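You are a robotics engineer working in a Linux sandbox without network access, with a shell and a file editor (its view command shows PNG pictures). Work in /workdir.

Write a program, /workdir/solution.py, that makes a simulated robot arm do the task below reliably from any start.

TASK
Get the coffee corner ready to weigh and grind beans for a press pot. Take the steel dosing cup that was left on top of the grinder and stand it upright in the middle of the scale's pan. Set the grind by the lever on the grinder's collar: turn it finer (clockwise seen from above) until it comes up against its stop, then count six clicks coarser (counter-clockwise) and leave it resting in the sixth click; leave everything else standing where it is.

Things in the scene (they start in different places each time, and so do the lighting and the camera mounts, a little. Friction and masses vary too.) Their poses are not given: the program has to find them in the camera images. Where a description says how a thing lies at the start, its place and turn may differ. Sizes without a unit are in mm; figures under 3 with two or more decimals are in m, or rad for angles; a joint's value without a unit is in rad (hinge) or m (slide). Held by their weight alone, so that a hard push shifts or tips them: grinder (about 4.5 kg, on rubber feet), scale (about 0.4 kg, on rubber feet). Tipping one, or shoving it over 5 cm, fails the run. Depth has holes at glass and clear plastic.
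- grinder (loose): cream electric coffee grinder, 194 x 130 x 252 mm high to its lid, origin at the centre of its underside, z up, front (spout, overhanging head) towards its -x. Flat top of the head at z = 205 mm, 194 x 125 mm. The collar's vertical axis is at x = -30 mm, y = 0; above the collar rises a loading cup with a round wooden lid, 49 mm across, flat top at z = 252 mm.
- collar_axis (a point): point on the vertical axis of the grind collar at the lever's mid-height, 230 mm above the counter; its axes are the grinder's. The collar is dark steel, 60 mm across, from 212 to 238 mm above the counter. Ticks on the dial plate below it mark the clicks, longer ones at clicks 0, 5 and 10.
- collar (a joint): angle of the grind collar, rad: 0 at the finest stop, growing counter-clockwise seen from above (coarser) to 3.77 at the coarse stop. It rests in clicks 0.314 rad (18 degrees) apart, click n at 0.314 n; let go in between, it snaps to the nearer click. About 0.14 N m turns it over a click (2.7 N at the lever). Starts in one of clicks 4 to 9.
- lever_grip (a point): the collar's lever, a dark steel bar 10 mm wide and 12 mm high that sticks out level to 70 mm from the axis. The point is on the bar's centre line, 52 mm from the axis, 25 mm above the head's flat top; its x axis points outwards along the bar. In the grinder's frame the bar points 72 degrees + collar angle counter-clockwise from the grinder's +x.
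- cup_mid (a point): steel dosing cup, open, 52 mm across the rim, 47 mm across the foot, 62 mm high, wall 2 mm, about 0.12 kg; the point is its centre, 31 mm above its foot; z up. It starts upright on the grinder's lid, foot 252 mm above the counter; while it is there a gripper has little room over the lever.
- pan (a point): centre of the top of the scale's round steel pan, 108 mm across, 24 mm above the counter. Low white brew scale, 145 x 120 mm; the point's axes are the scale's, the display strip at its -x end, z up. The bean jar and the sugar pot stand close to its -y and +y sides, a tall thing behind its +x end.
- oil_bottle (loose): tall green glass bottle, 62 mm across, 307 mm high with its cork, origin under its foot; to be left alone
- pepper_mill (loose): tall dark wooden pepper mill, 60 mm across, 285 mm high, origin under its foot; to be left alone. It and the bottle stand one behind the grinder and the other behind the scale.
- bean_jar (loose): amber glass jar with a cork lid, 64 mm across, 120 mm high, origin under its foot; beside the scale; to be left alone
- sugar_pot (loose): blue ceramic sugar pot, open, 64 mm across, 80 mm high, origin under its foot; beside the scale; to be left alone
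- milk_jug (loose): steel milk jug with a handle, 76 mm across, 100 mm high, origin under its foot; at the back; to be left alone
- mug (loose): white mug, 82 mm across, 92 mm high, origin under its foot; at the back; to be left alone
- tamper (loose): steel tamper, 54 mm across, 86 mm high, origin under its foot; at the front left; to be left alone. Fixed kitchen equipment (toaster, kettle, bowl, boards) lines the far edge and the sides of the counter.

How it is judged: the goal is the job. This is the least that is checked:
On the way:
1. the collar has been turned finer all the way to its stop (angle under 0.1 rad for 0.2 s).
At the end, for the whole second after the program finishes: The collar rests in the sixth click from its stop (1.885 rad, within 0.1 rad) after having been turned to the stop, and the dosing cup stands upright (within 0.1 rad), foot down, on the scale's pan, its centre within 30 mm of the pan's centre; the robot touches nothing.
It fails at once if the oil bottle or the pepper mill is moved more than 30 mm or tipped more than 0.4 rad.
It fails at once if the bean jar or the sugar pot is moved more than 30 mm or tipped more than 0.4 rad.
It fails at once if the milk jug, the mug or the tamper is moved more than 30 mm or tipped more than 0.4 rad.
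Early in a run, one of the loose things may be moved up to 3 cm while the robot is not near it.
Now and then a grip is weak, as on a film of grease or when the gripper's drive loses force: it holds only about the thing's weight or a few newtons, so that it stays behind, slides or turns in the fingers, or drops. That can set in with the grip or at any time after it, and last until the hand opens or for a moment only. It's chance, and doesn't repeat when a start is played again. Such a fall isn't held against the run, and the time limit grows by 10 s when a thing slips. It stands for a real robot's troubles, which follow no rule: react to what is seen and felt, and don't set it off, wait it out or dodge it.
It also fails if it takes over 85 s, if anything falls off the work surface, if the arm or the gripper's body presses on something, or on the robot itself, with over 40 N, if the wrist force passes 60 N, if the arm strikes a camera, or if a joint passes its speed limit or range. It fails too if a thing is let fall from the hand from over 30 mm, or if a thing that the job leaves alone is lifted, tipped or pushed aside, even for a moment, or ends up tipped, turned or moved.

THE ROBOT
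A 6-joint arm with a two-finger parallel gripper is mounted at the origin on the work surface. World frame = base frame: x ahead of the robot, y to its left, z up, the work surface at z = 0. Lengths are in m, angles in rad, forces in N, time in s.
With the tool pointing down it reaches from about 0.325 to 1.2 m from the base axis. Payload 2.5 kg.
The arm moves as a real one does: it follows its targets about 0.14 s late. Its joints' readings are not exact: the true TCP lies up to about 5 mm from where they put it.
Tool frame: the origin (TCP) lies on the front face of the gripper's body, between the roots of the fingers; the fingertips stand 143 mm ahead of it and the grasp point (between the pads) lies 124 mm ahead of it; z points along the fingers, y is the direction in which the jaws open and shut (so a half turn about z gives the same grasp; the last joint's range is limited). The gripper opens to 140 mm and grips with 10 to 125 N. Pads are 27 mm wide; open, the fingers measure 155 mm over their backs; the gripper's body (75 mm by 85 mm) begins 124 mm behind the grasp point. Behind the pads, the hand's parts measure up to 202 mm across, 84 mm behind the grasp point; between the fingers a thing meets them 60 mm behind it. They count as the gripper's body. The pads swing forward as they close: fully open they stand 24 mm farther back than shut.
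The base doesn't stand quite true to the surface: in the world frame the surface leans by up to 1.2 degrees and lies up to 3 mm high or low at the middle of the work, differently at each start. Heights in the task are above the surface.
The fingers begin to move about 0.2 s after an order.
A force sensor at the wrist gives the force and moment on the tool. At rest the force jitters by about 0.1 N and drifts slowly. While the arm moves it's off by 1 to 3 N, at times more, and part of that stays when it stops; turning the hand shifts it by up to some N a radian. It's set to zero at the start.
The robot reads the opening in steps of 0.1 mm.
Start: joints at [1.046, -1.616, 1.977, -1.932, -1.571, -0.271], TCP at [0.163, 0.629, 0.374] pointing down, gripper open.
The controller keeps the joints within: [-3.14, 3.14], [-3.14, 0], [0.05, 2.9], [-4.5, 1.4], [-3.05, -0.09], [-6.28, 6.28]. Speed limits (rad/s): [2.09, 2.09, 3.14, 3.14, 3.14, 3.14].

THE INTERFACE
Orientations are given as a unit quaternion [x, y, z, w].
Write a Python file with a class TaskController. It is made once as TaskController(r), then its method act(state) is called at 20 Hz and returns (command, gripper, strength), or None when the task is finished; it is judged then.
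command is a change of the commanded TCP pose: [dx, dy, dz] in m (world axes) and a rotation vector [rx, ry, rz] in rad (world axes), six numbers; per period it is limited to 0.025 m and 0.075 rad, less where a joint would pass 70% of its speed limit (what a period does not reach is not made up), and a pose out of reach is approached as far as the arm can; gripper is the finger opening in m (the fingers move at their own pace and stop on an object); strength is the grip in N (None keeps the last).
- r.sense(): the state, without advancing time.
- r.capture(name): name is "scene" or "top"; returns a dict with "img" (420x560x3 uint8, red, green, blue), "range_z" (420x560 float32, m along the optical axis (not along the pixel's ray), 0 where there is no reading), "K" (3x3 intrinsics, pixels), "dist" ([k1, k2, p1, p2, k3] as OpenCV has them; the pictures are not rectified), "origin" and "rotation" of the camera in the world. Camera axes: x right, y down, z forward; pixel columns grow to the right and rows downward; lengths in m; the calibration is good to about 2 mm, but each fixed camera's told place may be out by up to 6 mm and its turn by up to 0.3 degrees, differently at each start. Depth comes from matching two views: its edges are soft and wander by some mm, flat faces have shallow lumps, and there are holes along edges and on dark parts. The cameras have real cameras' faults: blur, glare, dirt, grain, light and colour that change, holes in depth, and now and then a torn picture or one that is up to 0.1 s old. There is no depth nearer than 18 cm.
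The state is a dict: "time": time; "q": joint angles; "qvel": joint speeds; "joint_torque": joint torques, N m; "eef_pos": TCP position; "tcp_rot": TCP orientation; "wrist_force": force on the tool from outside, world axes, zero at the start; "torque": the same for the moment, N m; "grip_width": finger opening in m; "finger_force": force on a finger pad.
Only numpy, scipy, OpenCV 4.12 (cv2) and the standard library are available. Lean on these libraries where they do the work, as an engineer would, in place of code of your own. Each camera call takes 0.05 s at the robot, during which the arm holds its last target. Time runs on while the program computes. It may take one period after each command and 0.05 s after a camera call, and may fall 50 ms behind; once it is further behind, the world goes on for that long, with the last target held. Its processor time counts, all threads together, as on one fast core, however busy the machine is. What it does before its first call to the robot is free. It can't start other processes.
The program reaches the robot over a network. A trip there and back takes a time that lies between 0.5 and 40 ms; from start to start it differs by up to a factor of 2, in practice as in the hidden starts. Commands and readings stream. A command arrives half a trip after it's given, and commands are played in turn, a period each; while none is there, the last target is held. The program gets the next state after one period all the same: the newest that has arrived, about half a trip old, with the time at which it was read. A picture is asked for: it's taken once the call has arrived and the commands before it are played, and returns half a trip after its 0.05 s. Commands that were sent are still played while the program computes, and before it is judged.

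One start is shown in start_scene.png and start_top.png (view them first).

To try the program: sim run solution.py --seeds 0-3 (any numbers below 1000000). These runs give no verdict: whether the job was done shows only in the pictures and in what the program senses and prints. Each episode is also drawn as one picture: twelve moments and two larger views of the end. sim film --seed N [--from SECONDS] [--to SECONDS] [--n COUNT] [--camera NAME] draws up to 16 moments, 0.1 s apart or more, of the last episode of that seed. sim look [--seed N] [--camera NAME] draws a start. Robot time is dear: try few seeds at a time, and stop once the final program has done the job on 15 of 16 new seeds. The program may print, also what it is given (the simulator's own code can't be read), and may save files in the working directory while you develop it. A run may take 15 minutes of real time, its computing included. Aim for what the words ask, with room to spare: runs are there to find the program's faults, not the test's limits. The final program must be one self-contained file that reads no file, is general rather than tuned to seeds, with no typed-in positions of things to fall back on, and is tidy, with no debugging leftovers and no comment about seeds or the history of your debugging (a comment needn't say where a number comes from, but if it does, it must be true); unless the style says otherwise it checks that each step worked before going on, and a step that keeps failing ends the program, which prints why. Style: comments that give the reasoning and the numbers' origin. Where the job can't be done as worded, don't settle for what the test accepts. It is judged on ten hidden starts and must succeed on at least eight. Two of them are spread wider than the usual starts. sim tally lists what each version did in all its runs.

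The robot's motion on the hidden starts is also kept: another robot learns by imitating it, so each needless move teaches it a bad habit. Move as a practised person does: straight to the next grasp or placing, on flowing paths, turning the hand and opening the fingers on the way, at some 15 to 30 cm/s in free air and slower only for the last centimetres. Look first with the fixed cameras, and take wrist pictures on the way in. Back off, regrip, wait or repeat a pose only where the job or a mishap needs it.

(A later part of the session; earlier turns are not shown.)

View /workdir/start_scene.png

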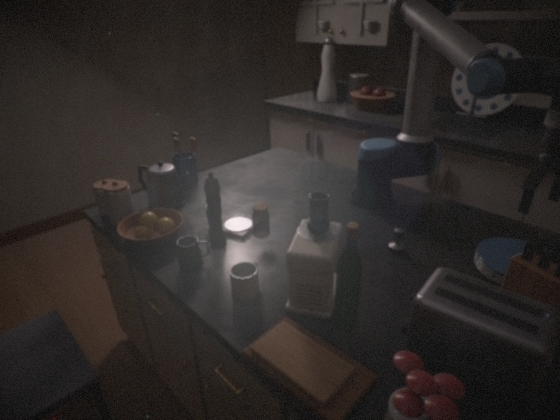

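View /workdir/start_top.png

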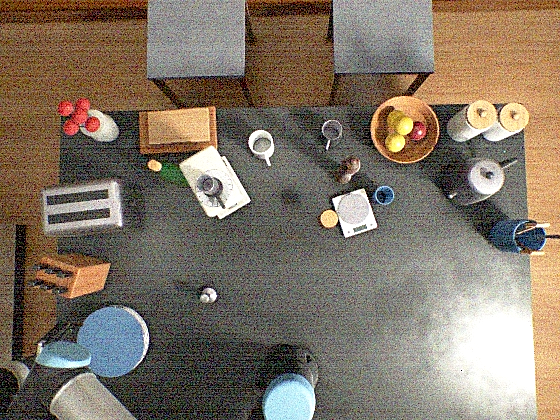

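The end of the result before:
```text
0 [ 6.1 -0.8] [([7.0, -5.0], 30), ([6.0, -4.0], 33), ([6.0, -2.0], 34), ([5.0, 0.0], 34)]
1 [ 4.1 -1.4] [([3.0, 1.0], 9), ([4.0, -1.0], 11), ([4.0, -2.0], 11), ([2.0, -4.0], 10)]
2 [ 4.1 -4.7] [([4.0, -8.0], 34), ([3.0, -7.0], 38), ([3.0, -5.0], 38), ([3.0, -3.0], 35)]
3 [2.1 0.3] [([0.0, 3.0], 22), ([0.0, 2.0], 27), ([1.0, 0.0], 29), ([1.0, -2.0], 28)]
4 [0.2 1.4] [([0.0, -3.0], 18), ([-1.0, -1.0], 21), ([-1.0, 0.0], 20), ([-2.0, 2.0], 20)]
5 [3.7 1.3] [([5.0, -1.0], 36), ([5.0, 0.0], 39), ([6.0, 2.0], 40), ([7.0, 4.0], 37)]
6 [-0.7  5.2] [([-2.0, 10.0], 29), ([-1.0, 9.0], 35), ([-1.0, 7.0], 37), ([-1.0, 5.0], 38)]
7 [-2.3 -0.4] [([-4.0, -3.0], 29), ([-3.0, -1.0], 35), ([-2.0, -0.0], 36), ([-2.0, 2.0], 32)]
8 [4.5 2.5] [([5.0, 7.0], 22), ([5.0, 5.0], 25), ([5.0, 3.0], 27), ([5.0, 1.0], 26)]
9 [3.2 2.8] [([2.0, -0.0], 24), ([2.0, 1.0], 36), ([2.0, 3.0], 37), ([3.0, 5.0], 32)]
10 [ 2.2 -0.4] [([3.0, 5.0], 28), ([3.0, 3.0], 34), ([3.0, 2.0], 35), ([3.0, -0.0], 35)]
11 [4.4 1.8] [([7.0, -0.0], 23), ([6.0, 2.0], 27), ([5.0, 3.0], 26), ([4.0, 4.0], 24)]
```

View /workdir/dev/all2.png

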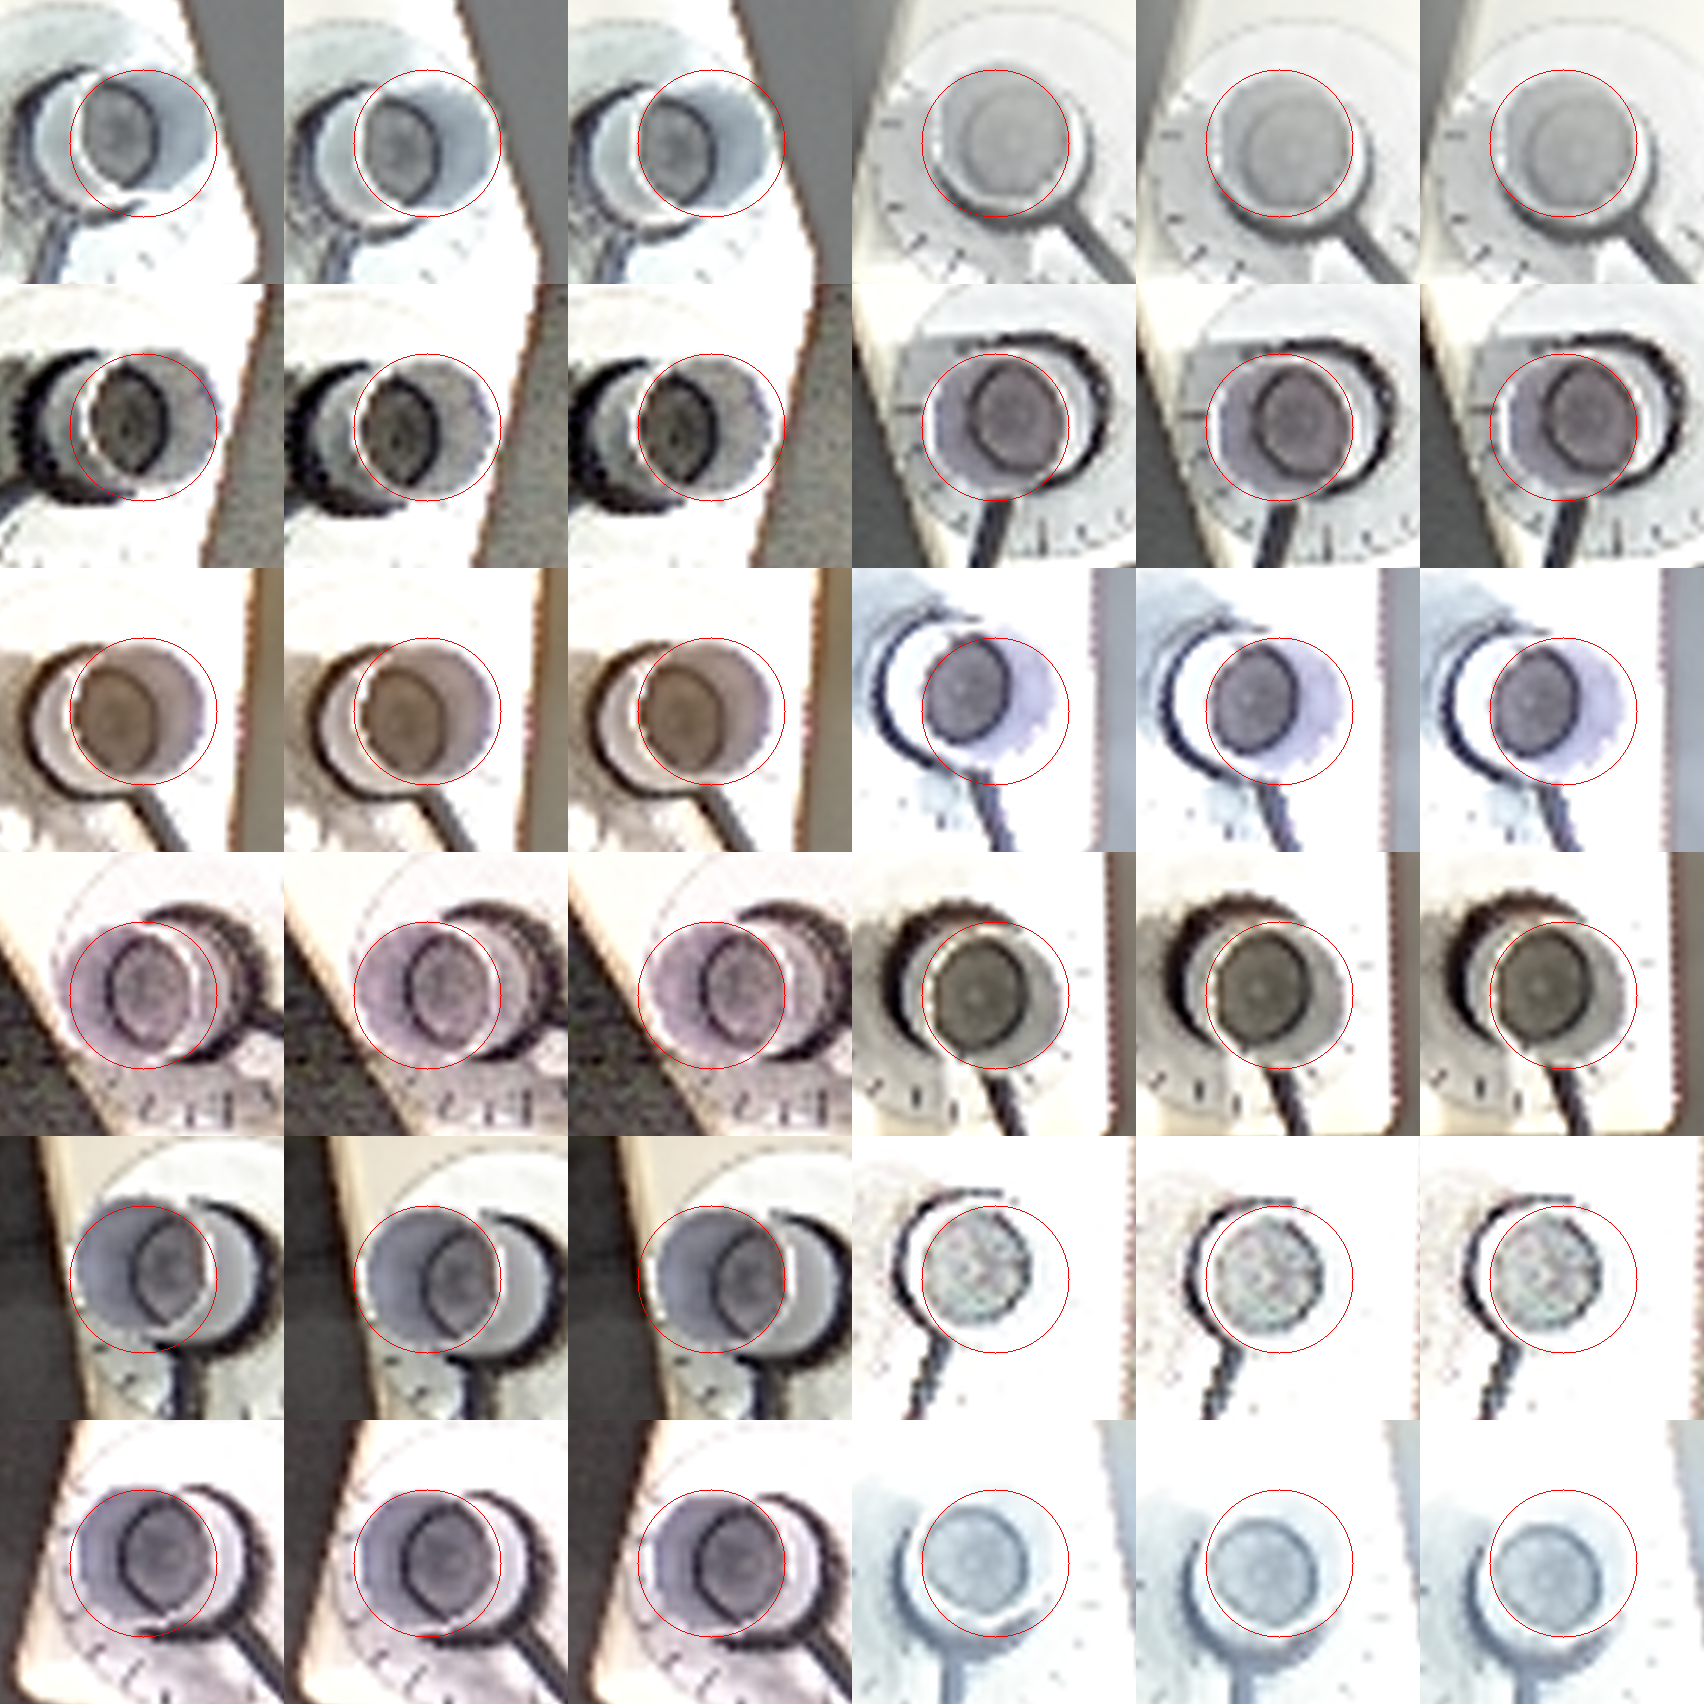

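```bash
cd /workdir; cat > solution.py <<'E'
"""Stand the dosing cup on the scale, then set the grinder to click 6.

All planning is done in the counter frame: the overhead camera's picture of the
world, turned and lowered so that the counter is exactly z = 0. Units: m, rad, N, s.
"""
import itertools

import cv2
import numpy as np
from scipy import ndimage
from scipy.interpolate import BPoly
from scipy.spatial.transform import Rotation

# Sizes from the task description.
HEAD_SIZE, HEAD_Z = (0.194, 0.125), 0.205
AXIS_X, LID_Z = -0.030, 0.252
STOP_ANGLE, CLICK, GOAL_CLICK = np.radians(72), np.radians(18), 6
LEVER_WIDTH = 0.010
SCALE_SIZE, PAN_Z = (0.145, 0.120), 0.024
CUP_RADIUS, CUP_HEIGHT = 0.026, 0.062
TALLEST = 0.307
TIP, PAD_SWING, FULL_OPEN = 0.143, 0.024, 0.140
DT, LAG = 0.05, 0.14

# Measured in overhead pictures.
PAN_X = 0.012           # the pan's centre, ahead of the scale's centre
CAP_HEIGHT = 0.276      # the wrist's end cap, on the tool axis behind the TCP

SPEED, ACCEL = 0.28, 0.55
TURN_RATE = 1.3         # under the interface's 1.5 rad/s, so that no command is clipped
CUP_OPEN = 0.086        # 17 mm of room on each side of the cup
CUP_GRIP = 20.0         # ample for 1.2 N of cup, which slides before the wrist sees 60 N
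LEVER_RADIUS = 0.057    # the 27 mm pads then end at the lever's tip, 13 mm from the collar
LEVER_TIP_Z = 0.218     # fingertips 6 mm under the bar, 13 mm over the head
LEVER_OPEN = 0.034
LEVER_FORK = 0.013
STOP_FORCE = 5.0

UP = np.array([0.0, 0.0, 1.0])
MIDDLE = np.array([0.6, 0.0, 0.0])      # pivot between the world and the counter frame


class Failed(Exception):
    """A step that cannot be put right; ends the program."""


def unit(angle):
    return np.stack([np.cos(angle), np.sin(angle)], -1)


def rot2(angle):
    return np.column_stack([unit(angle), unit(angle + np.pi / 2)])


def wrap(angle, period=2 * np.pi):
    return (angle + period / 2) % period - period / 2


def norm(v):
    return np.linalg.norm(v, axis=-1)


def at_height(xy, z):
    return np.concatenate([xy, np.full(np.shape(xy)[:-1] + (1,), z)], -1)


def grid(centre, half, cell):
    """Points on a rectangular lattice around `centre`, as an array [i, j, xy]."""
    n = np.round(np.broadcast_to(half, 2) / cell).astype(int)
    return np.moveaxis(np.mgrid[-n[0]:n[0] + 1, -n[1]:n[1] + 1], 0, -1) * cell + centre


def hand_down(yaw):
    return Rotation.from_euler("ZX", [yaw, np.pi])


def yaw_of(rot):
    x = rot.apply([1, 0, 0])
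    return np.arctan2(x[1], x[0])


def tip_length(width):
    """TCP to fingertips. The pads ride on links, so they fall back about quadratically."""
    return TIP - PAD_SWING * (width / FULL_OPEN) ** 2


# ------------------------------------------------------------------ cameras

class Camera:
    """A fixed camera, posed in the counter frame by a plane fit to its own depth."""

    def __init__(self, shot):
        self.K, self.dist = shot["K"], shot["dist"]
        h, w = shot["range_z"].shape
        pixels = np.dstack(np.meshgrid(np.arange(w), np.arange(h))).astype(np.float32)
        flat = cv2.undistortPoints(pixels.reshape(-1, 1, 2), self.K, self.dist)
        self.rays = at_height(flat.reshape(h, w, 2), 1).astype(np.float32)
        self.R = Rotation.from_quat(shot["rotation"]).as_matrix()
        self.origin = np.asarray(shot["origin"], float)

        p = self.cloud(shot["range_z"])[::4, ::4].reshape(-1, 3) - MIDDLE
        p = p[(np.abs(p) < (0.33, 0.5, 0.03)).all(1)]
        basis, keep = at_height(p[:, :2], 1), np.ones(len(p), bool)
        for tolerance in (0.012, 0.006, 0.004, 0.004):
            plane = np.linalg.lstsq(basis[keep], p[keep, 2], rcond=None)[0]
            keep = np.abs(basis @ plane - p[:, 2]) < tolerance
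        self.lean = Rotation.from_rotvec([plane[1], -plane[0], 0])
        self.level = plane[2]
        self.origin = self.lean.inv().apply(self.origin - MIDDLE - self.level * UP) + MIDDLE
        self.R = self.lean.inv().as_matrix() @ self.R

    def cloud(self, depth):
        depth = np.where(depth > 0, depth, np.nan).astype(np.float32)
        return (self.rays * depth[..., None]) @ self.R.T.astype(np.float32) + self.origin.astype(np.float32)

    def project(self, points):
        """Column, row and depth of counter-frame points (the tangential terms are negligible)."""
        x, y, z = np.moveaxis((points - self.origin) @ self.R, -1, 0)
        x, y = x / z, y / z
        r2 = x * x + y * y
        gain = 1 + r2 * (self.dist[0] + r2 * (self.dist[1] + r2 * self.dist[4]))
        return self.K[0, 0] * x * gain + self.K[0, 2], self.K[1, 1] * y * gain + self.K[1, 2], z


class View:
    """One or more pictures of a still scene, averaged."""

    def __init__(self, camera, shots):
        self.camera = camera
        depths = np.array([s["range_z"] for s in shots])
        self.depth = depths.sum(0) / np.maximum((depths > 0).sum(0), 1).astype(np.float32)
        self.points = camera.cloud(self.depth)
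        self.height = self.points[..., 2]
        grey = np.mean([cv2.cvtColor(s["img"], cv2.COLOR_RGB2GRAY) for s in shots], 0, dtype=np.float32)
        self.grey = cv2.GaussianBlur(grey, (0, 0), 0.6)

    def sample(self, image, points, order=1):
        col, row, _ = self.camera.project(points)
        return ndimage.map_coordinates(image, [row, col], order=order, mode="nearest")

    def filled_height(self):
        """The height image, with small holes closed from their neighbours."""
        valid = np.isfinite(self.height)
        known = np.where(valid, self.height, 0)
        near = cv2.blur(known, (5, 5)) / np.maximum(cv2.blur(valid.astype(np.float32), (5, 5)), 1e-3)
        return np.where(valid, known, near)

    def visible(self, points):
        """The share of `points` that nothing stands in front of."""
        return np.mean(~(self.sample(self.height, points, 0) > points[..., 2] + 0.06))


# --------------------------------------------------------------- perception

def match_plate(view, size, z, tolerance, centre, reach, yaws, cell):
    """Best (score, centre, yaw) for a level rectangle at height z with lower ground around it.

    Holes and anything higher count neither for nor against, so glare and the arm do no harm.
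    """
    evidence = np.select([view.height < z - tolerance, view.height < z + tolerance], [-1.0, 1.0], 0.0)
    border = 0.016
    local = grid((0, 0), np.hypot(*size) / 2 + border, cell)
    n = len(local) // 2
    places = grid(centre, np.add(reach, n * cell), cell)
    seen = view.sample(evidence, at_height(places, z)).astype(np.float32)
    fits = []
    for yaw in yaws:
        outside = (np.abs(local @ rot2(yaw)) - np.divide(size, 2)).max(-1)
        # The outline fixes the pose, so the inside is given less weight.
        template = np.clip(-outside / cell, -1, 1) * np.select([outside < -border, outside < border], [0.3, 1], 0)
        score = cv2.matchTemplate(seen, template.astype(np.float32), cv2.TM_CCORR) / np.abs(template).sum()
        i, j = np.unravel_index(score.argmax(), score.shape)
        fits.append((score[i, j], places[i + n, j + n], yaw))
    return max(fits, key=lambda fit: fit[0])


def find_plate(view, size, z, tolerance, near=None):
    """Coarse, then fine search: over the whole counter, or around the pose `near`."""
    if near is None:
        coarse = MIDDLE[:2], (0.32, 0.50), np.radians(np.arange(-80, 81, 10))
    else:
        coarse = near[0], 0.04, near[1] + np.radians(np.arange(-20, 21, 10))
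    _, centre, yaw = match_plate(view, size, z, tolerance, *coarse, 0.008)
    return match_plate(view, size, z, tolerance, centre, 0.012, yaw + np.radians(np.arange(-8, 9)), 0.002)


class Grinder:
    """The grinder's pose. Depth finds it; the picture's edges, which don't wander, refine it."""

    def __init__(self, view, near=None):
        self.score, centre, yaw = find_plate(view, HEAD_SIZE, HEAD_Z, 0.015, near and (near.centre, near.yaw))
        half = np.divide(HEAD_SIZE, 2)
        edge, normal = [], []
        for n in np.array([(1, 0), (-1, 0), (0, 1), (0, -1)]):
            # A side that faces the camera is as bright as the top and shows no edge.
            if ((view.camera.origin[:2] - centre) @ rot2(yaw) - n * half) @ n < 0.02:
                edge.append(n * half + np.outer(np.linspace(-1, 1, 21), n[::-1] * (half - 0.015)))
                normal.append(np.tile(n, (21, 1)))
        edge, step = np.vstack(edge), 0.0025 * np.vstack(normal)
        shifts = grid((0, 0), 0.005, 0.001).reshape(-1, 2)
        fits = []
        for trial in yaw + np.radians(np.arange(-3.5, 3.6, 0.5)):
            inner, outer = (view.sample(view.grey, at_height(centre + shifts[:, None] + p @ rot2(trial).T, HEAD_Z))
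                            for p in (edge - step, edge + step))
            # The small pull to the depth fit decides where the picture is washed out.
            contrast = (inner - outer).mean(1) - 0.2 * (norm(shifts) / 0.001) ** 2
            fits.append((contrast.max(), centre + shifts[contrast.argmax()], trial))
        _, self.centre, self.yaw = max(fits, key=lambda fit: fit[0])

    @property
    def axis(self):
        return self.centre + AXIS_X * unit(self.yaw)

    def direction(self, clicks):
        return self.yaw + STOP_ANGLE + CLICK * clicks

    def read_lever(self, view):
        """The lever's setting in clicks, or None if it can't be seen: a dark ridge on the head."""
        clicks = np.arange(-0.5, 12.5, 0.05)
        angle = self.direction(clicks)
        bar = self.axis + unit(angle)[:, None] * np.arange(0.040, 0.067, 0.003)[:, None]
        across = unit(angle + np.pi / 2)[:, None]

        def beside(image, offset):
            return [view.sample(image, at_height(bar + across * s, 0.233)) for s in (offset, -offset)]

        height = np.clip(view.filled_height(), HEAD_Z, 0.24)
        dark = (np.minimum(*beside(view.grey, 0.010)) - np.mean(beside(view.grey, 0.002), 0)).mean(1)
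        ridge = (beside(height, 0)[0] - np.maximum(*beside(height, 0.014))).mean(1)
        # A clear lever is about 100 grey levels darker and 20 mm higher than its surroundings.
        score = dark / 100 + ridge / 0.020
        best = score.argmax()
        clear = view.visible(at_height(bar[best], 0.236)) > 0.7
        return clicks[best] if score[best] > 0.6 and clear else None


def standing_cup(view, near, foot):
    """Centre of the outline of a cup that stands near `near` at height `foot`, or None."""
    height = view.filled_height()
    # The collar under the lid is 14 mm lower than the foot and must not count.
    floor = foot - 0.014 if foot > HEAD_Z + 0.03 else foot + 0.008
    for _ in range(2):
        places = grid(near, 0.05, 0.002)
        above = view.sample(height, at_height(places, foot + CUP_HEIGHT / 2))
        inside = norm(places - near) < 0.047
        if np.sum(inside & (above > foot + 0.014) & (above < foot + 0.08)) < 40:
            return None
        weight = np.clip((above - floor) / 0.012, 0, 1) * inside
        near = (places * weight[..., None]).sum((0, 1)) / weight.sum()
    return near


def find_shift(before, after, centre, radius, low, high):
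    """How far the thing in the given upright cylinder has slid between two pairs of views.

    Its earlier surface points are tried at each shift: they score where the new depth agrees,
    lose where the camera now sees through them, and are neutral where they are hidden.
    """
    shifts = at_height(grid((0, 0), 0.036, 0.002).reshape(-1, 2), 0)
    score = np.zeros(len(shifts))
    for old, new in zip(before, after):
        points = old.points[(old.height > low) & (old.height < high)]
        points = points[norm(points[:, :2] - centre) < radius]
        points = points[np.random.default_rng(0).permutation(len(points))[:200]]
        col, row, depth = new.camera.project(points + shifts[:, None])
        seen = ndimage.map_coordinates(new.depth, [row, col], order=0)
        gap = (seen - depth) / 0.008
        score += np.where(gap > 0, 2 * np.exp(-gap ** 2 / 2) - 1, np.exp(-gap ** 2 / 2)).sum(1)
    best = score.argmax()
    gain = score[best] - score[len(shifts) // 2]
    print('shift', shifts[best], round(score[best]), round(gain)) #DBG
    return shifts[best, :2] if gain > 10 and norm(shifts[best]) > 0.005 else np.zeros(2)


def find_cap(view, expected):
    """Centre of the wrist's end cap, a nearly level disc some 85 mm across, or None."""
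    points = view.points[np.abs(view.height - expected[2]) < 0.03] - expected
    points = points[norm(points[:, :2]) < 0.065]
    core = points[norm(points[:, :2]) < 0.022]
    if len(core) < 200:
        return None
    plane = np.linalg.lstsq(at_height(core[:, :2], 1), core[:, 2], rcond=None)[0]
    face = points[np.abs(at_height(points[:, :2], 1) @ plane - points[:, 2]) < 0.004, :2]
    # The hull closes glare holes; the opening drops stray points on the neighbouring link.
    mask = np.zeros((70, 70), np.uint8)
    mask[tuple((face / 0.002 + 35).astype(int).T)] = 1
    mask = cv2.morphologyEx(mask, cv2.MORPH_OPEN, np.ones((3, 3), np.uint8))
    if not mask.any():
        return None
    hull = cv2.moments(cv2.convexHull(cv2.findNonZero(mask)))
    diameter = 0.004 * np.sqrt(hull["m00"] / np.pi)
    if not 0.070 < diameter < 0.095:
        return None
    centre = (np.array([hull["m01"], hull["m10"]]) / hull["m00"] - 34.5) * 0.002
    print('cap', diameter, centre, plane) #DBG
    return expected + at_height(centre, at_height(centre, 1) @ plane)


# ----------------------------------------------------------------- planning

class Obstacles:
    """A height map of the counter, and the distance to it from any point."""

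    CELL, CORNER, SHAPE = 0.006, np.array([0.05, -0.78]), (170, 260)
    LAYER, LAYERS, FAR = 0.01, 42, 0.08

    def __init__(self):
        self.height = np.zeros(self.SHAPE, np.float32)
        self.places = np.moveaxis(np.indices(self.SHAPE), 0, -1) * self.CELL + self.CORNER
        self.field = None

    def raster(self, view, tcp, lowest):
        """The height map of one view, without the robot."""
        robot = (view.height > TALLEST + 0.025) | (
            (norm(view.points[..., :2] - tcp[:2]) < 0.11) & (view.height > tcp[2] - TIP - 0.01))
        keep = (view.height > lowest) & (cv2.dilate(robot.astype(np.uint8), np.ones((7, 7))) == 0)
        keep = cv2.morphologyEx(keep.astype(np.uint8), cv2.MORPH_OPEN, np.ones((3, 3))) > 0
        points = view.points[keep]
        cells = np.round((points[:, :2] - self.CORNER) / self.CELL).astype(int)
        inside = ((cells >= 0) & (cells < self.SHAPE)).all(1)
        height = np.zeros(self.SHAPE, np.float32)
        np.maximum.at(height, tuple(cells[inside].T), points[inside, 2])
        return height

    def add(self, views, tcp):
        top, scene = views
        height = np.maximum(self.raster(top, tcp, 0.012), self.raster(scene, tcp, 0.27))
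        # Of the glass bottle only the cork has depth: widen whatever is that tall to a bottle.
        disc = cv2.getStructuringElement(cv2.MORPH_ELLIPSE, (7, 7))
        self.height = np.maximum.reduce([self.height, height, cv2.dilate(height * (height > 0.27), disc)])
        self.field = None

    def cut(self, centre, radius, z):
        """Lower the map to z around `centre`, where something has been taken away."""
        near = norm(self.places - centre) < radius
        self.height[near] = np.minimum(self.height[near], z)
        self.field = None

    def distance(self, points):
        if self.field is None:
            flat = np.array([cv2.distanceTransform((self.height < k * self.LAYER).astype(np.uint8), cv2.DIST_L2, 3)
                             for k in range(self.LAYERS)])
            flat = np.minimum(flat, self.FAR / self.CELL) ** 2 * self.CELL ** 2
            self.field = flat.copy()
            for k in range(1, round(self.FAR / self.LAYER)):
                np.minimum(self.field[k:], flat[:-k] + (k * self.LAYER) ** 2, out=self.field[k:])
            self.field = np.sqrt(self.field)
        x, y = np.moveaxis((points[..., :2] - self.CORNER) / self.CELL, -1, 0)
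        return ndimage.map_coordinates(self.field, [points[..., 2] / self.LAYER, x, y], order=1, mode="nearest")


def hand_spheres(width, cup=None):
    """The hand as spheres (x, y, z, radius) in the tool frame, with the cup's centre if it is held."""
    tip, half = tip_length(width), width / 2
    finger = [(half + 0.004, tip - 0.012, 0.012), (half + 0.004, tip - 0.036, 0.013),
              (half + 0.013, tip - 0.070, 0.020), (half / 2 + 0.040, 0.025, 0.022), (0.045, -0.010, 0.022)]
    spheres = [(0, side * y, z, r) for y, z, r in finger for side in (-1, 1)]
    spheres += [(0, 0, z, 0.048) for z in (-0.04, -0.11, -0.18, -0.24)]
    if cup is not None:
        spheres.append((*cup, 0.034))
    return np.array(spheres)


def ease(x):
    x = np.clip(x, 0, 1)
    return x * x * (3 - 2 * x)


class Path:
    """Hand poses along a line of points; the hand turns between the distances `turn` from the ends."""

    def __init__(self, points, rot0, rot1, turn=(0, 0)):
        s = np.r_[0, np.cumsum(norm(np.diff(points, axis=0)))]
        self.s, self.points, self.length = s, points, s[-1]
        self.rot0, self.turn = rot0, (rot1 * rot0.inv()).as_rotvec()
        self.window = turn[0], max(self.length - sum(turn), 1e-3)

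    def turned(self, s):
        return ease((s - self.window[0]) / self.window[1])

    def pose(self, s):
        position = np.stack([np.interp(s, self.s, axis) for axis in self.points.T], -1)
        return position, Rotation.from_rotvec(np.multiply.outer(self.turned(s), self.turn)) * self.rot0


def clearance(obstacles, positions, rots, spheres):
    """The least gap between the hand and the map, for each pose."""
    centres = positions[:, None] + spheres[:, :3] @ rots.as_matrix().transpose(0, 2, 1)
    return (obstacles.distance(centres) - spheres[:, 3]).min(1)


def plan(obstacles, start, goal, spheres, leave, arrive):
    """A short, smooth path between two poses that keeps 35 mm from everything where it can.

    It starts with the straight move `leave` and ends with the straight move `arrive`; between
    them is a Bezier curve, the best of a family with different handles and bulges.
    """
    a, b = start[0] + leave, goal[0] - arrive
    side = np.cross(UP, b - a)
    side /= max(norm(side), 1e-6)
    out, back = leave / norm(leave), -arrive / norm(arrive)
    t, best = np.linspace(0, 1, 60), (np.inf, None, None)
    for h0, h1, bulge, rise in itertools.product((0.04, 0.12), (0.05, 0.14, 0.26), (0, -0.13, 0.13, -0.28, 0.28),
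                                                 (0, 0.14)):
        p1, p3 = a + out * h0, b + back * h1
        control = np.array([a, p1, (p1 + p3) / 2 + side * bulge + UP * rise, p3, b])
        points = np.vstack([start[0], BPoly(control[:, None], [0, 1])(t), goal[0]])
        path = Path(points, start[1], goal[1], (norm(leave), norm(arrive)))
        if path.length >= best[0]:
            continue
        positions, rots = path.pose(np.linspace(norm(leave), path.length - norm(arrive), 30))
        gap = clearance(obstacles, positions, rots, spheres)
        # With the tool down the arm reaches no nearer than 0.325 m to its base.
        cramped = np.maximum(0.37 - norm(positions[:, :2]), 0)
        cost = path.length * (1 + np.mean((np.maximum(0.035 - gap, 0) / 0.012) ** 2 + (cramped / 0.012) ** 2))
        if cost < best[0]:
            best = cost, path, gap.min()
            dbg = h0, h1, bulge, rise, gap.round(3)[::3] #DBG
    print('plan', round(best[1].length, 3), round(best[2], 3), dbg) #DBG
    return best[1]


# --------------------------------------------------------------- controller

class TaskController:
    """Runs the job as a generator: each `yield` is one control period."""

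    def __init__(self, r):
        self.r = r
        self.state = None
        self.steps = self.job()

    def act(self, state):
        self.state = state
        try:
            return next(self.steps, None)
        except Failed as reason:
            print(f"Stopped at {state['time']:.1f} s: {reason}")
            return None

    # ---- the arm

    def to_counter(self, position, rot):
        back = self.lean.inv()
        return back.apply(position - MIDDLE - self.offset) + MIDDLE, back * rot

    def measured(self):
        return self.to_counter(self.state["eef_pos"], Rotation.from_quat(self.state["tcp_rot"]))

    def step(self, position=None, rot=None):
        """The command that takes the target to the given pose; by default, holds it."""
        position = self.position if position is None else position
        rot = self.rot if rot is None else rot
        move, turn = position - self.position, (rot * self.rot.inv()).as_rotvec()
        self.position, self.rot, self.speed = position, rot, norm(move) / DT
        return np.r_[self.lean.apply(move), self.lean.apply(turn)], self.width, self.grip

    def hold(self, seconds):
        for _ in range(round(seconds / DT)):
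            yield self.step()

    def follow(self, path, end_speed=0.0, slow=(0.0, SPEED), interrupt=None):
        """Run along a path, the last slow[0] of it at slow[1]. Returns True if interrupted."""
        s = np.linspace(0, path.length, 200)
        ds = s[1]
        tangent = np.gradient(path.pose(s)[0], ds, axis=0)
        bend = ndimage.uniform_filter1d(norm(np.gradient(tangent, ds, axis=0)), 9)
        turning = np.gradient(path.turned(s), ds) * norm(path.turn)
        limit = np.minimum.reduce([np.where(s >= path.length - slow[0], slow[1], SPEED),
                                   np.sqrt(1.5 * ACCEL / (bend + 1e-6)), TURN_RATE / (turning + 1e-6)])
        limit[-1] = end_speed
        for i in range(len(s) - 2, -1, -1):
            limit[i] = min(limit[i], np.sqrt(limit[i + 1] ** 2 + 2 * ACCEL * ds))
        done = 0.0
        while done < path.length:
            if interrupt and interrupt():
                return True
            allowed = np.interp([done, done + self.speed * DT / 2], s, limit).min()
            done = min(done + DT * max(min(self.speed + ACCEL * DT, allowed), 0.012), path.length)
            yield self.step(*path.pose(done))
        self.speed = end_speed
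        return False

    def line(self, goal, rot=None):
        return Path(np.array([self.position, goal]), self.rot, self.rot if rot is None else rot)

    def route(self, goal, rot, leave, arrive, cup=None):
        return plan(self.obstacles, (self.position, self.rot), (goal, rot), hand_spheres(self.width, cup),
                    np.asarray(leave, float), np.asarray(arrive, float))

    def fingers(self, width):
        """Order an opening and wait until the fingers have stopped."""
        self.width = width
        yield from self.hold(0.25)
        for _ in range(30):
            last = self.state["grip_width"]
            yield self.step()
            if abs(self.state["grip_width"] - last) < 0.0005:
                break

    def force(self):
        return self.lean.inv().apply(self.state["wrist_force"])

    def bump_guard(self, threshold):
        """A test for a sudden upward push; the baseline follows the sensor's slow errors."""
        history = []

        def bumped():
            history.append(self.force()[2])
            return history[-1] - np.median(history[-16:]) > threshold
        return bumped

    # ---- looking

    def look(self, count=1, names=("top", "scene")):
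        views = []
        for name in names:
            shots = [self.r.capture(name) for _ in range(count)]
            if name not in self.cameras:
                self.cameras[name] = Camera(shots[0])
            views.append(View(self.cameras[name], shots))
        self.state = self.r.sense()
        return views

    def survey(self):
        self.cameras = {}
        for _ in range(3):
            self.first = self.look(2)
            top = self.first[0]
            self.grinder = Grinder(top)
            score, centre, yaw = find_plate(top, SCALE_SIZE, PAN_Z - 0.002, 0.011)
            self.pan = centre + PAN_X * unit(yaw)
            cup = standing_cup(top, self.grinder.axis, LID_Z)
            self.clicks = self.grinder.read_lever(top)
            if min(score, self.grinder.score) > 0.45 and cup is not None and self.clicks is not None:
                break
        else:
            raise Failed("the grinder with its lever and cup, or the scale, is not to be seen")
        print('survey', self.grinder.centre, self.grinder.yaw, self.clicks, cup - self.grinder.axis, self.pan, yaw) #DBG
        self.pan_first = self.pan
        self.lean, self.offset = top.camera.lean, top.camera.level * UP
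        self.position, self.rot = self.measured()
        self.speed, self.width, self.grip = 0.0, FULL_OPEN, CUP_GRIP
        self.obstacles = Obstacles()
        self.obstacles.add(self.first, self.position)
        return cup

    def calibrate(self, top):
        """Camera and arm can disagree by over 10 mm; seeing the arm itself removes most of that."""
        position, rot = self.measured()
        expected = position - rot.apply(CAP_HEIGHT * UP)
        cap = find_cap(top, expected)
        if cap is not None and norm(cap - expected) < 0.022:
            print('calib', ((cap - expected) * 1e3).round(1), self.offset, self.state['q'][0]) #DBG
            self.offset = self.offset - self.lean.apply(cap - expected)
            self.position = self.position + cap - expected

    # ---- the cup

    def best_yaw(self, position, width, near):
        """The hand's yaw with the most room at `position`, preferring little turning."""
        yaws = near + np.radians(np.arange(-90, 90, 7.5))
        rots = Rotation.concatenate([hand_down(yaw) for yaw in yaws])
        # The pads are over the support at any yaw, so only the parts behind them decide.
        spheres = hand_spheres(width)[2:]
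        gap = np.min([clearance(self.obstacles, np.tile(position + UP * lift, (len(yaws), 1)), rots, spheres)
                      for lift in (0, 0.03)], 0)
        print('yaw gaps', gap.round(3)) #DBG
        return yaws[np.argmax(np.minimum(gap, 0.03) - 0.004 * np.abs(yaws - near))]

    def move_cup(self, cup):
        above_foot = 0.016 + tip_length(2 * CUP_RADIUS)
        self.width = CUP_OPEN
        place_yaw = self.best_yaw(at_height(self.pan, PAN_Z + above_foot), CUP_OPEN, yaw_of(self.rot))
        rot = hand_down(place_yaw)
        hover = at_height(cup, LID_Z + CUP_HEIGHT + 0.022 + tip_length(CUP_OPEN))
        yield from self.follow(self.route(hover, rot, 0.004 * UP, -0.008 * UP))
        yield from self.hold(0.15)
        views = self.look()
        self.calibrate(views[0])
        shift = find_shift(self.first, views, self.grinder.centre, 0.11, 0.12, 0.32)
        cup = cup + shift
        self.grinder.centre = self.grinder.centre + shift
        points = np.array([self.position, at_height(cup, hover[2] - 0.015), at_height(cup, LID_Z + above_foot)])
        if (yield from self.follow(Path(points, rot, rot), slow=(0.07, 0.12), interrupt=self.bump_guard(6))):
            raise Failed("bump")
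        self.width = 0.0
        yield self.step()
        views = self.look()
        self.pan = self.pan_first + find_shift(self.first, views, self.pan_first, 0.085, 0.014, 0.032)
        self.obstacles.add(views, self.position)
        self.obstacles.cut(cup, 0.07, LID_Z)
        self.width = 2 * CUP_RADIUS
        goal = at_height(self.pan, PAN_Z + above_foot + 0.005)
        path = self.route(goal, rot, 0.02 * UP, -0.04 * UP, cup=(0, 0, above_foot - 0.025))
        self.width = 0.0
        yield from self.fingers(0.0)
        print('grip', self.state['time'], self.state['grip_width']) #DBG
        yield from self.follow(path, end_speed=0.015, slow=(0.02, 0.06))
        touched = yield from self.follow(self.line(goal - 0.016 * UP), slow=(1, 0.015), interrupt=self.bump_guard(2.5))
        print('touch', touched, self.state['time'], self.measured()[0] - goal) #DBG
        yield self.step(self.measured()[0])
        self.width = CUP_OPEN
        yield self.step()
        top, = self.look(1, ("top",))
        g = Grinder(top, self.grinder)
        print('regr', g.score, g.centre - self.grinder.centre, g.yaw - self.grinder.yaw, g.read_lever(top)) #DBG
        if g.score > 0.5:
            self.grinder = g
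        yield from self.fingers(CUP_OPEN)

    # ---- the lever

    def lever_pose(self, angle, lift=0.0):
        position = at_height(self.grinder.axis + LEVER_RADIUS * unit(angle), LEVER_TIP_Z + TIP + lift)
        return position, hand_down(angle + self.flip)

    def set_grind(self):
        angle = self.grinder.direction(round(self.clicks))
        self.flip = np.pi * round((yaw_of(self.rot) - angle) / np.pi)
        path = self.route(*self.lever_pose(angle), 0.055 * UP, -0.035 * UP)
        z0 = self.position[2]
        guard = self.bump_guard(6)

        def watch():
            if self.position[2] > z0 + 0.08:
                self.width = LEVER_OPEN
            return guard()
        if (yield from self.follow(path, slow=(0.025, 0.05), interrupt=watch)):
            raise Failed("bump")
        yield from self.fingers(LEVER_FORK)
        base = self.force()
        stop = self.grinder.direction(0)
        rate = 0
        while angle > stop - 0.3:
            a = np.arctan2(*(self.measured()[0][:2] - self.grinder.axis)[::-1])
            if (self.force() - base)[:2] @ unit(a + np.pi / 2) > STOP_FORCE + (3 if angle > stop + 0.3 else 0):
                break
            rate = min(rate + 0.15, 0.9, np.sqrt(0.15 ** 2 + 2 * 2.0 * max(angle - stop - 0.12, 0)))
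            angle -= rate * DT
            yield self.step(*self.lever_pose(angle))
        print('stop', self.state['time'], np.degrees(wrap(a - stop))) #DBG
        angle = stop + wrap(a - stop)
        goal = angle + 6 * CLICK + 0.04
        yield self.step(*self.lever_pose(angle))
        yield from self.hold(0.2)
        rate = 0
        while angle < goal:
            rate = min(rate + 0.15, 0.7, np.sqrt(0.1 ** 2 + 2 * 2.0 * (goal - angle)))
            angle += rate * DT
            yield self.step(*self.lever_pose(angle))
        yield from self.fingers(LEVER_OPEN)

    def withdraw(self):
        lever = at_height(self.position[:2], 0.23)
        eye = self.cameras["top"].origin
        sight = lever + (eye - lever) * 0.45
        xy = sight[:2] * (1 - 0.1 / norm(sight[:2]))
        xy *= max(1, 0.36 / norm(xy))
        goal = at_height(xy, self.position[2] + 0.1)
        yield from self.follow(self.route(goal, self.rot, 0.03 * UP, (goal - self.position) * 0.02))

    def job(self):
        cup = self.survey()
        yield from self.move_cup(cup)
        yield from self.set_grind()
        yield from self.withdraw()
        yield from self.hold(0.15)
        top, scene = self.look()
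        c = standing_cup(top, self.pan, PAN_Z)
        print('end', self.grinder.read_lever(top), None if c is None else c - self.pan) #DBG
E
cat > dev/mk.sh <<'E'
#!/bin/bash
# builds a logging copy of solution.py (plus optional extra code) as dev/run.py
cd /workdir; cat solution.py dev/logger.py $1 > dev/run.py
E
chmod +x dev/mk.sh
cat > dev/logger.py <<'E'

import pickle as _pk, time as _tm
_Base = TaskController
class _R:
    def __init__(s, r): s.r=r; s.shots=[]
    def sense(s): return s.r.sense()
    def capture(s, n):
        c=s.r.capture(n); s.shots.append((n,s.r.sense(),c)); return c
class TaskController(_Base):
    def __init__(s, r):
        np.set_printoptions(precision=4,suppress=True,linewidth=200); s._log=[]; super().__init__(_R(r))
    def act(s, st):
        try: c=super().act(st)
        except Exception:
            import traceback; print(traceback.format_exc()); c=None
        if c is not None:
            s._log.append(dict(st,cmd=s.position.copy(),w=c[1],meas=s.to_counter(st['eef_pos'],Rotation.identity())[0],axis=s.grinder.axis,gyaw=s.grinder.yaw))
        else:
            n='%04d'%(abs(s.r.shots[0][2]['origin'].sum())*1e6%10000); print('LOG',n)
            _pk.dump((s._log,s.r.shots),open('/workdir/data/r%s.pkl'%n,'wb'))
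        return c
E
dev/mk.sh; time sim run dev/run.py --seeds 3
```

```text
seed 3: ran (19.77 s, 0.29 s of it while the program computed)
  peaks (forces smoothed over 0.04 s; joint_speed as a share of its limit): {'wrist_N': 28.56, 'joint_speed': 0.51}
  printed:
    survey [0.484 0.193] 0.32288591161895097 3.8499999999999988 [0.0019 0.0006] [ 0.5257 -0.2333] 0.22689280275926282
    yaw gaps [ 0.005  0.001 -0.002 -0.003 -0.001  0.     0.003  0.01   0.017  0.024  0.031  0.03   0.021  0.015  0.009  0.005  0.002  0.001  0.002  0.006  0.013  0.021  0.02   0.013]
    plan 0.57 0.032 (0.04, 0.05, 0, 0, array([0.032, 0.032, 0.032, 0.032, 0.032, 0.032, 0.032, 0.032, 0.032, 0.032]))
    cap 0.08258008840877765 [-0.0029 -0.0021] [-0.0719 -0.0103  0.0006]
    calib [-2.9 -2.1  0.9] [0.     0.     0.0016] 0.0193956895065345
    shift [0. 0. 0.] 238 0
    shift [-0.004  0.     0.   ] 296 6
    plan 0.637 0.013 (0.12, 0.14, -0.13, 0, array([0.013, 0.032, 0.032, 0.032, 0.032, 0.032, 0.032, 0.032, 0.032, 0.03 ]))
    grip 4.7333 0.0516
    touch True 8.3333 [ 0.0002 -0.0002 -0.0059]
    regr 0.7129256006838511 [0. 0.] 0.0 3.8999999999999986
    plan 0.683 -0.007 (0.12, 0.14, 0.13, 0, array([0.03 , 0.03 , 0.032, 0.032, 0.032, 0.032, 0.032, 0.032, 0.032, 0.015]))
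    stop 13.05 66.98974206847032
    plan 0.204 -0.0 (0.04, 0.05, 0.13, 0, array([-0.   ,  0.008,  0.018,  0.029,  0.032,  0.032,  0.032,  0.032,  0.032,  0.032]))
    end 9.799999999999997 [ 0.0042 -0.0113]
    LOG 3277
seed 3 drawn, picture: /workdir/pics/film_14_3.png
1 run

real	0m37.527s
user	0m0.031s
sys	0m0.005s
```

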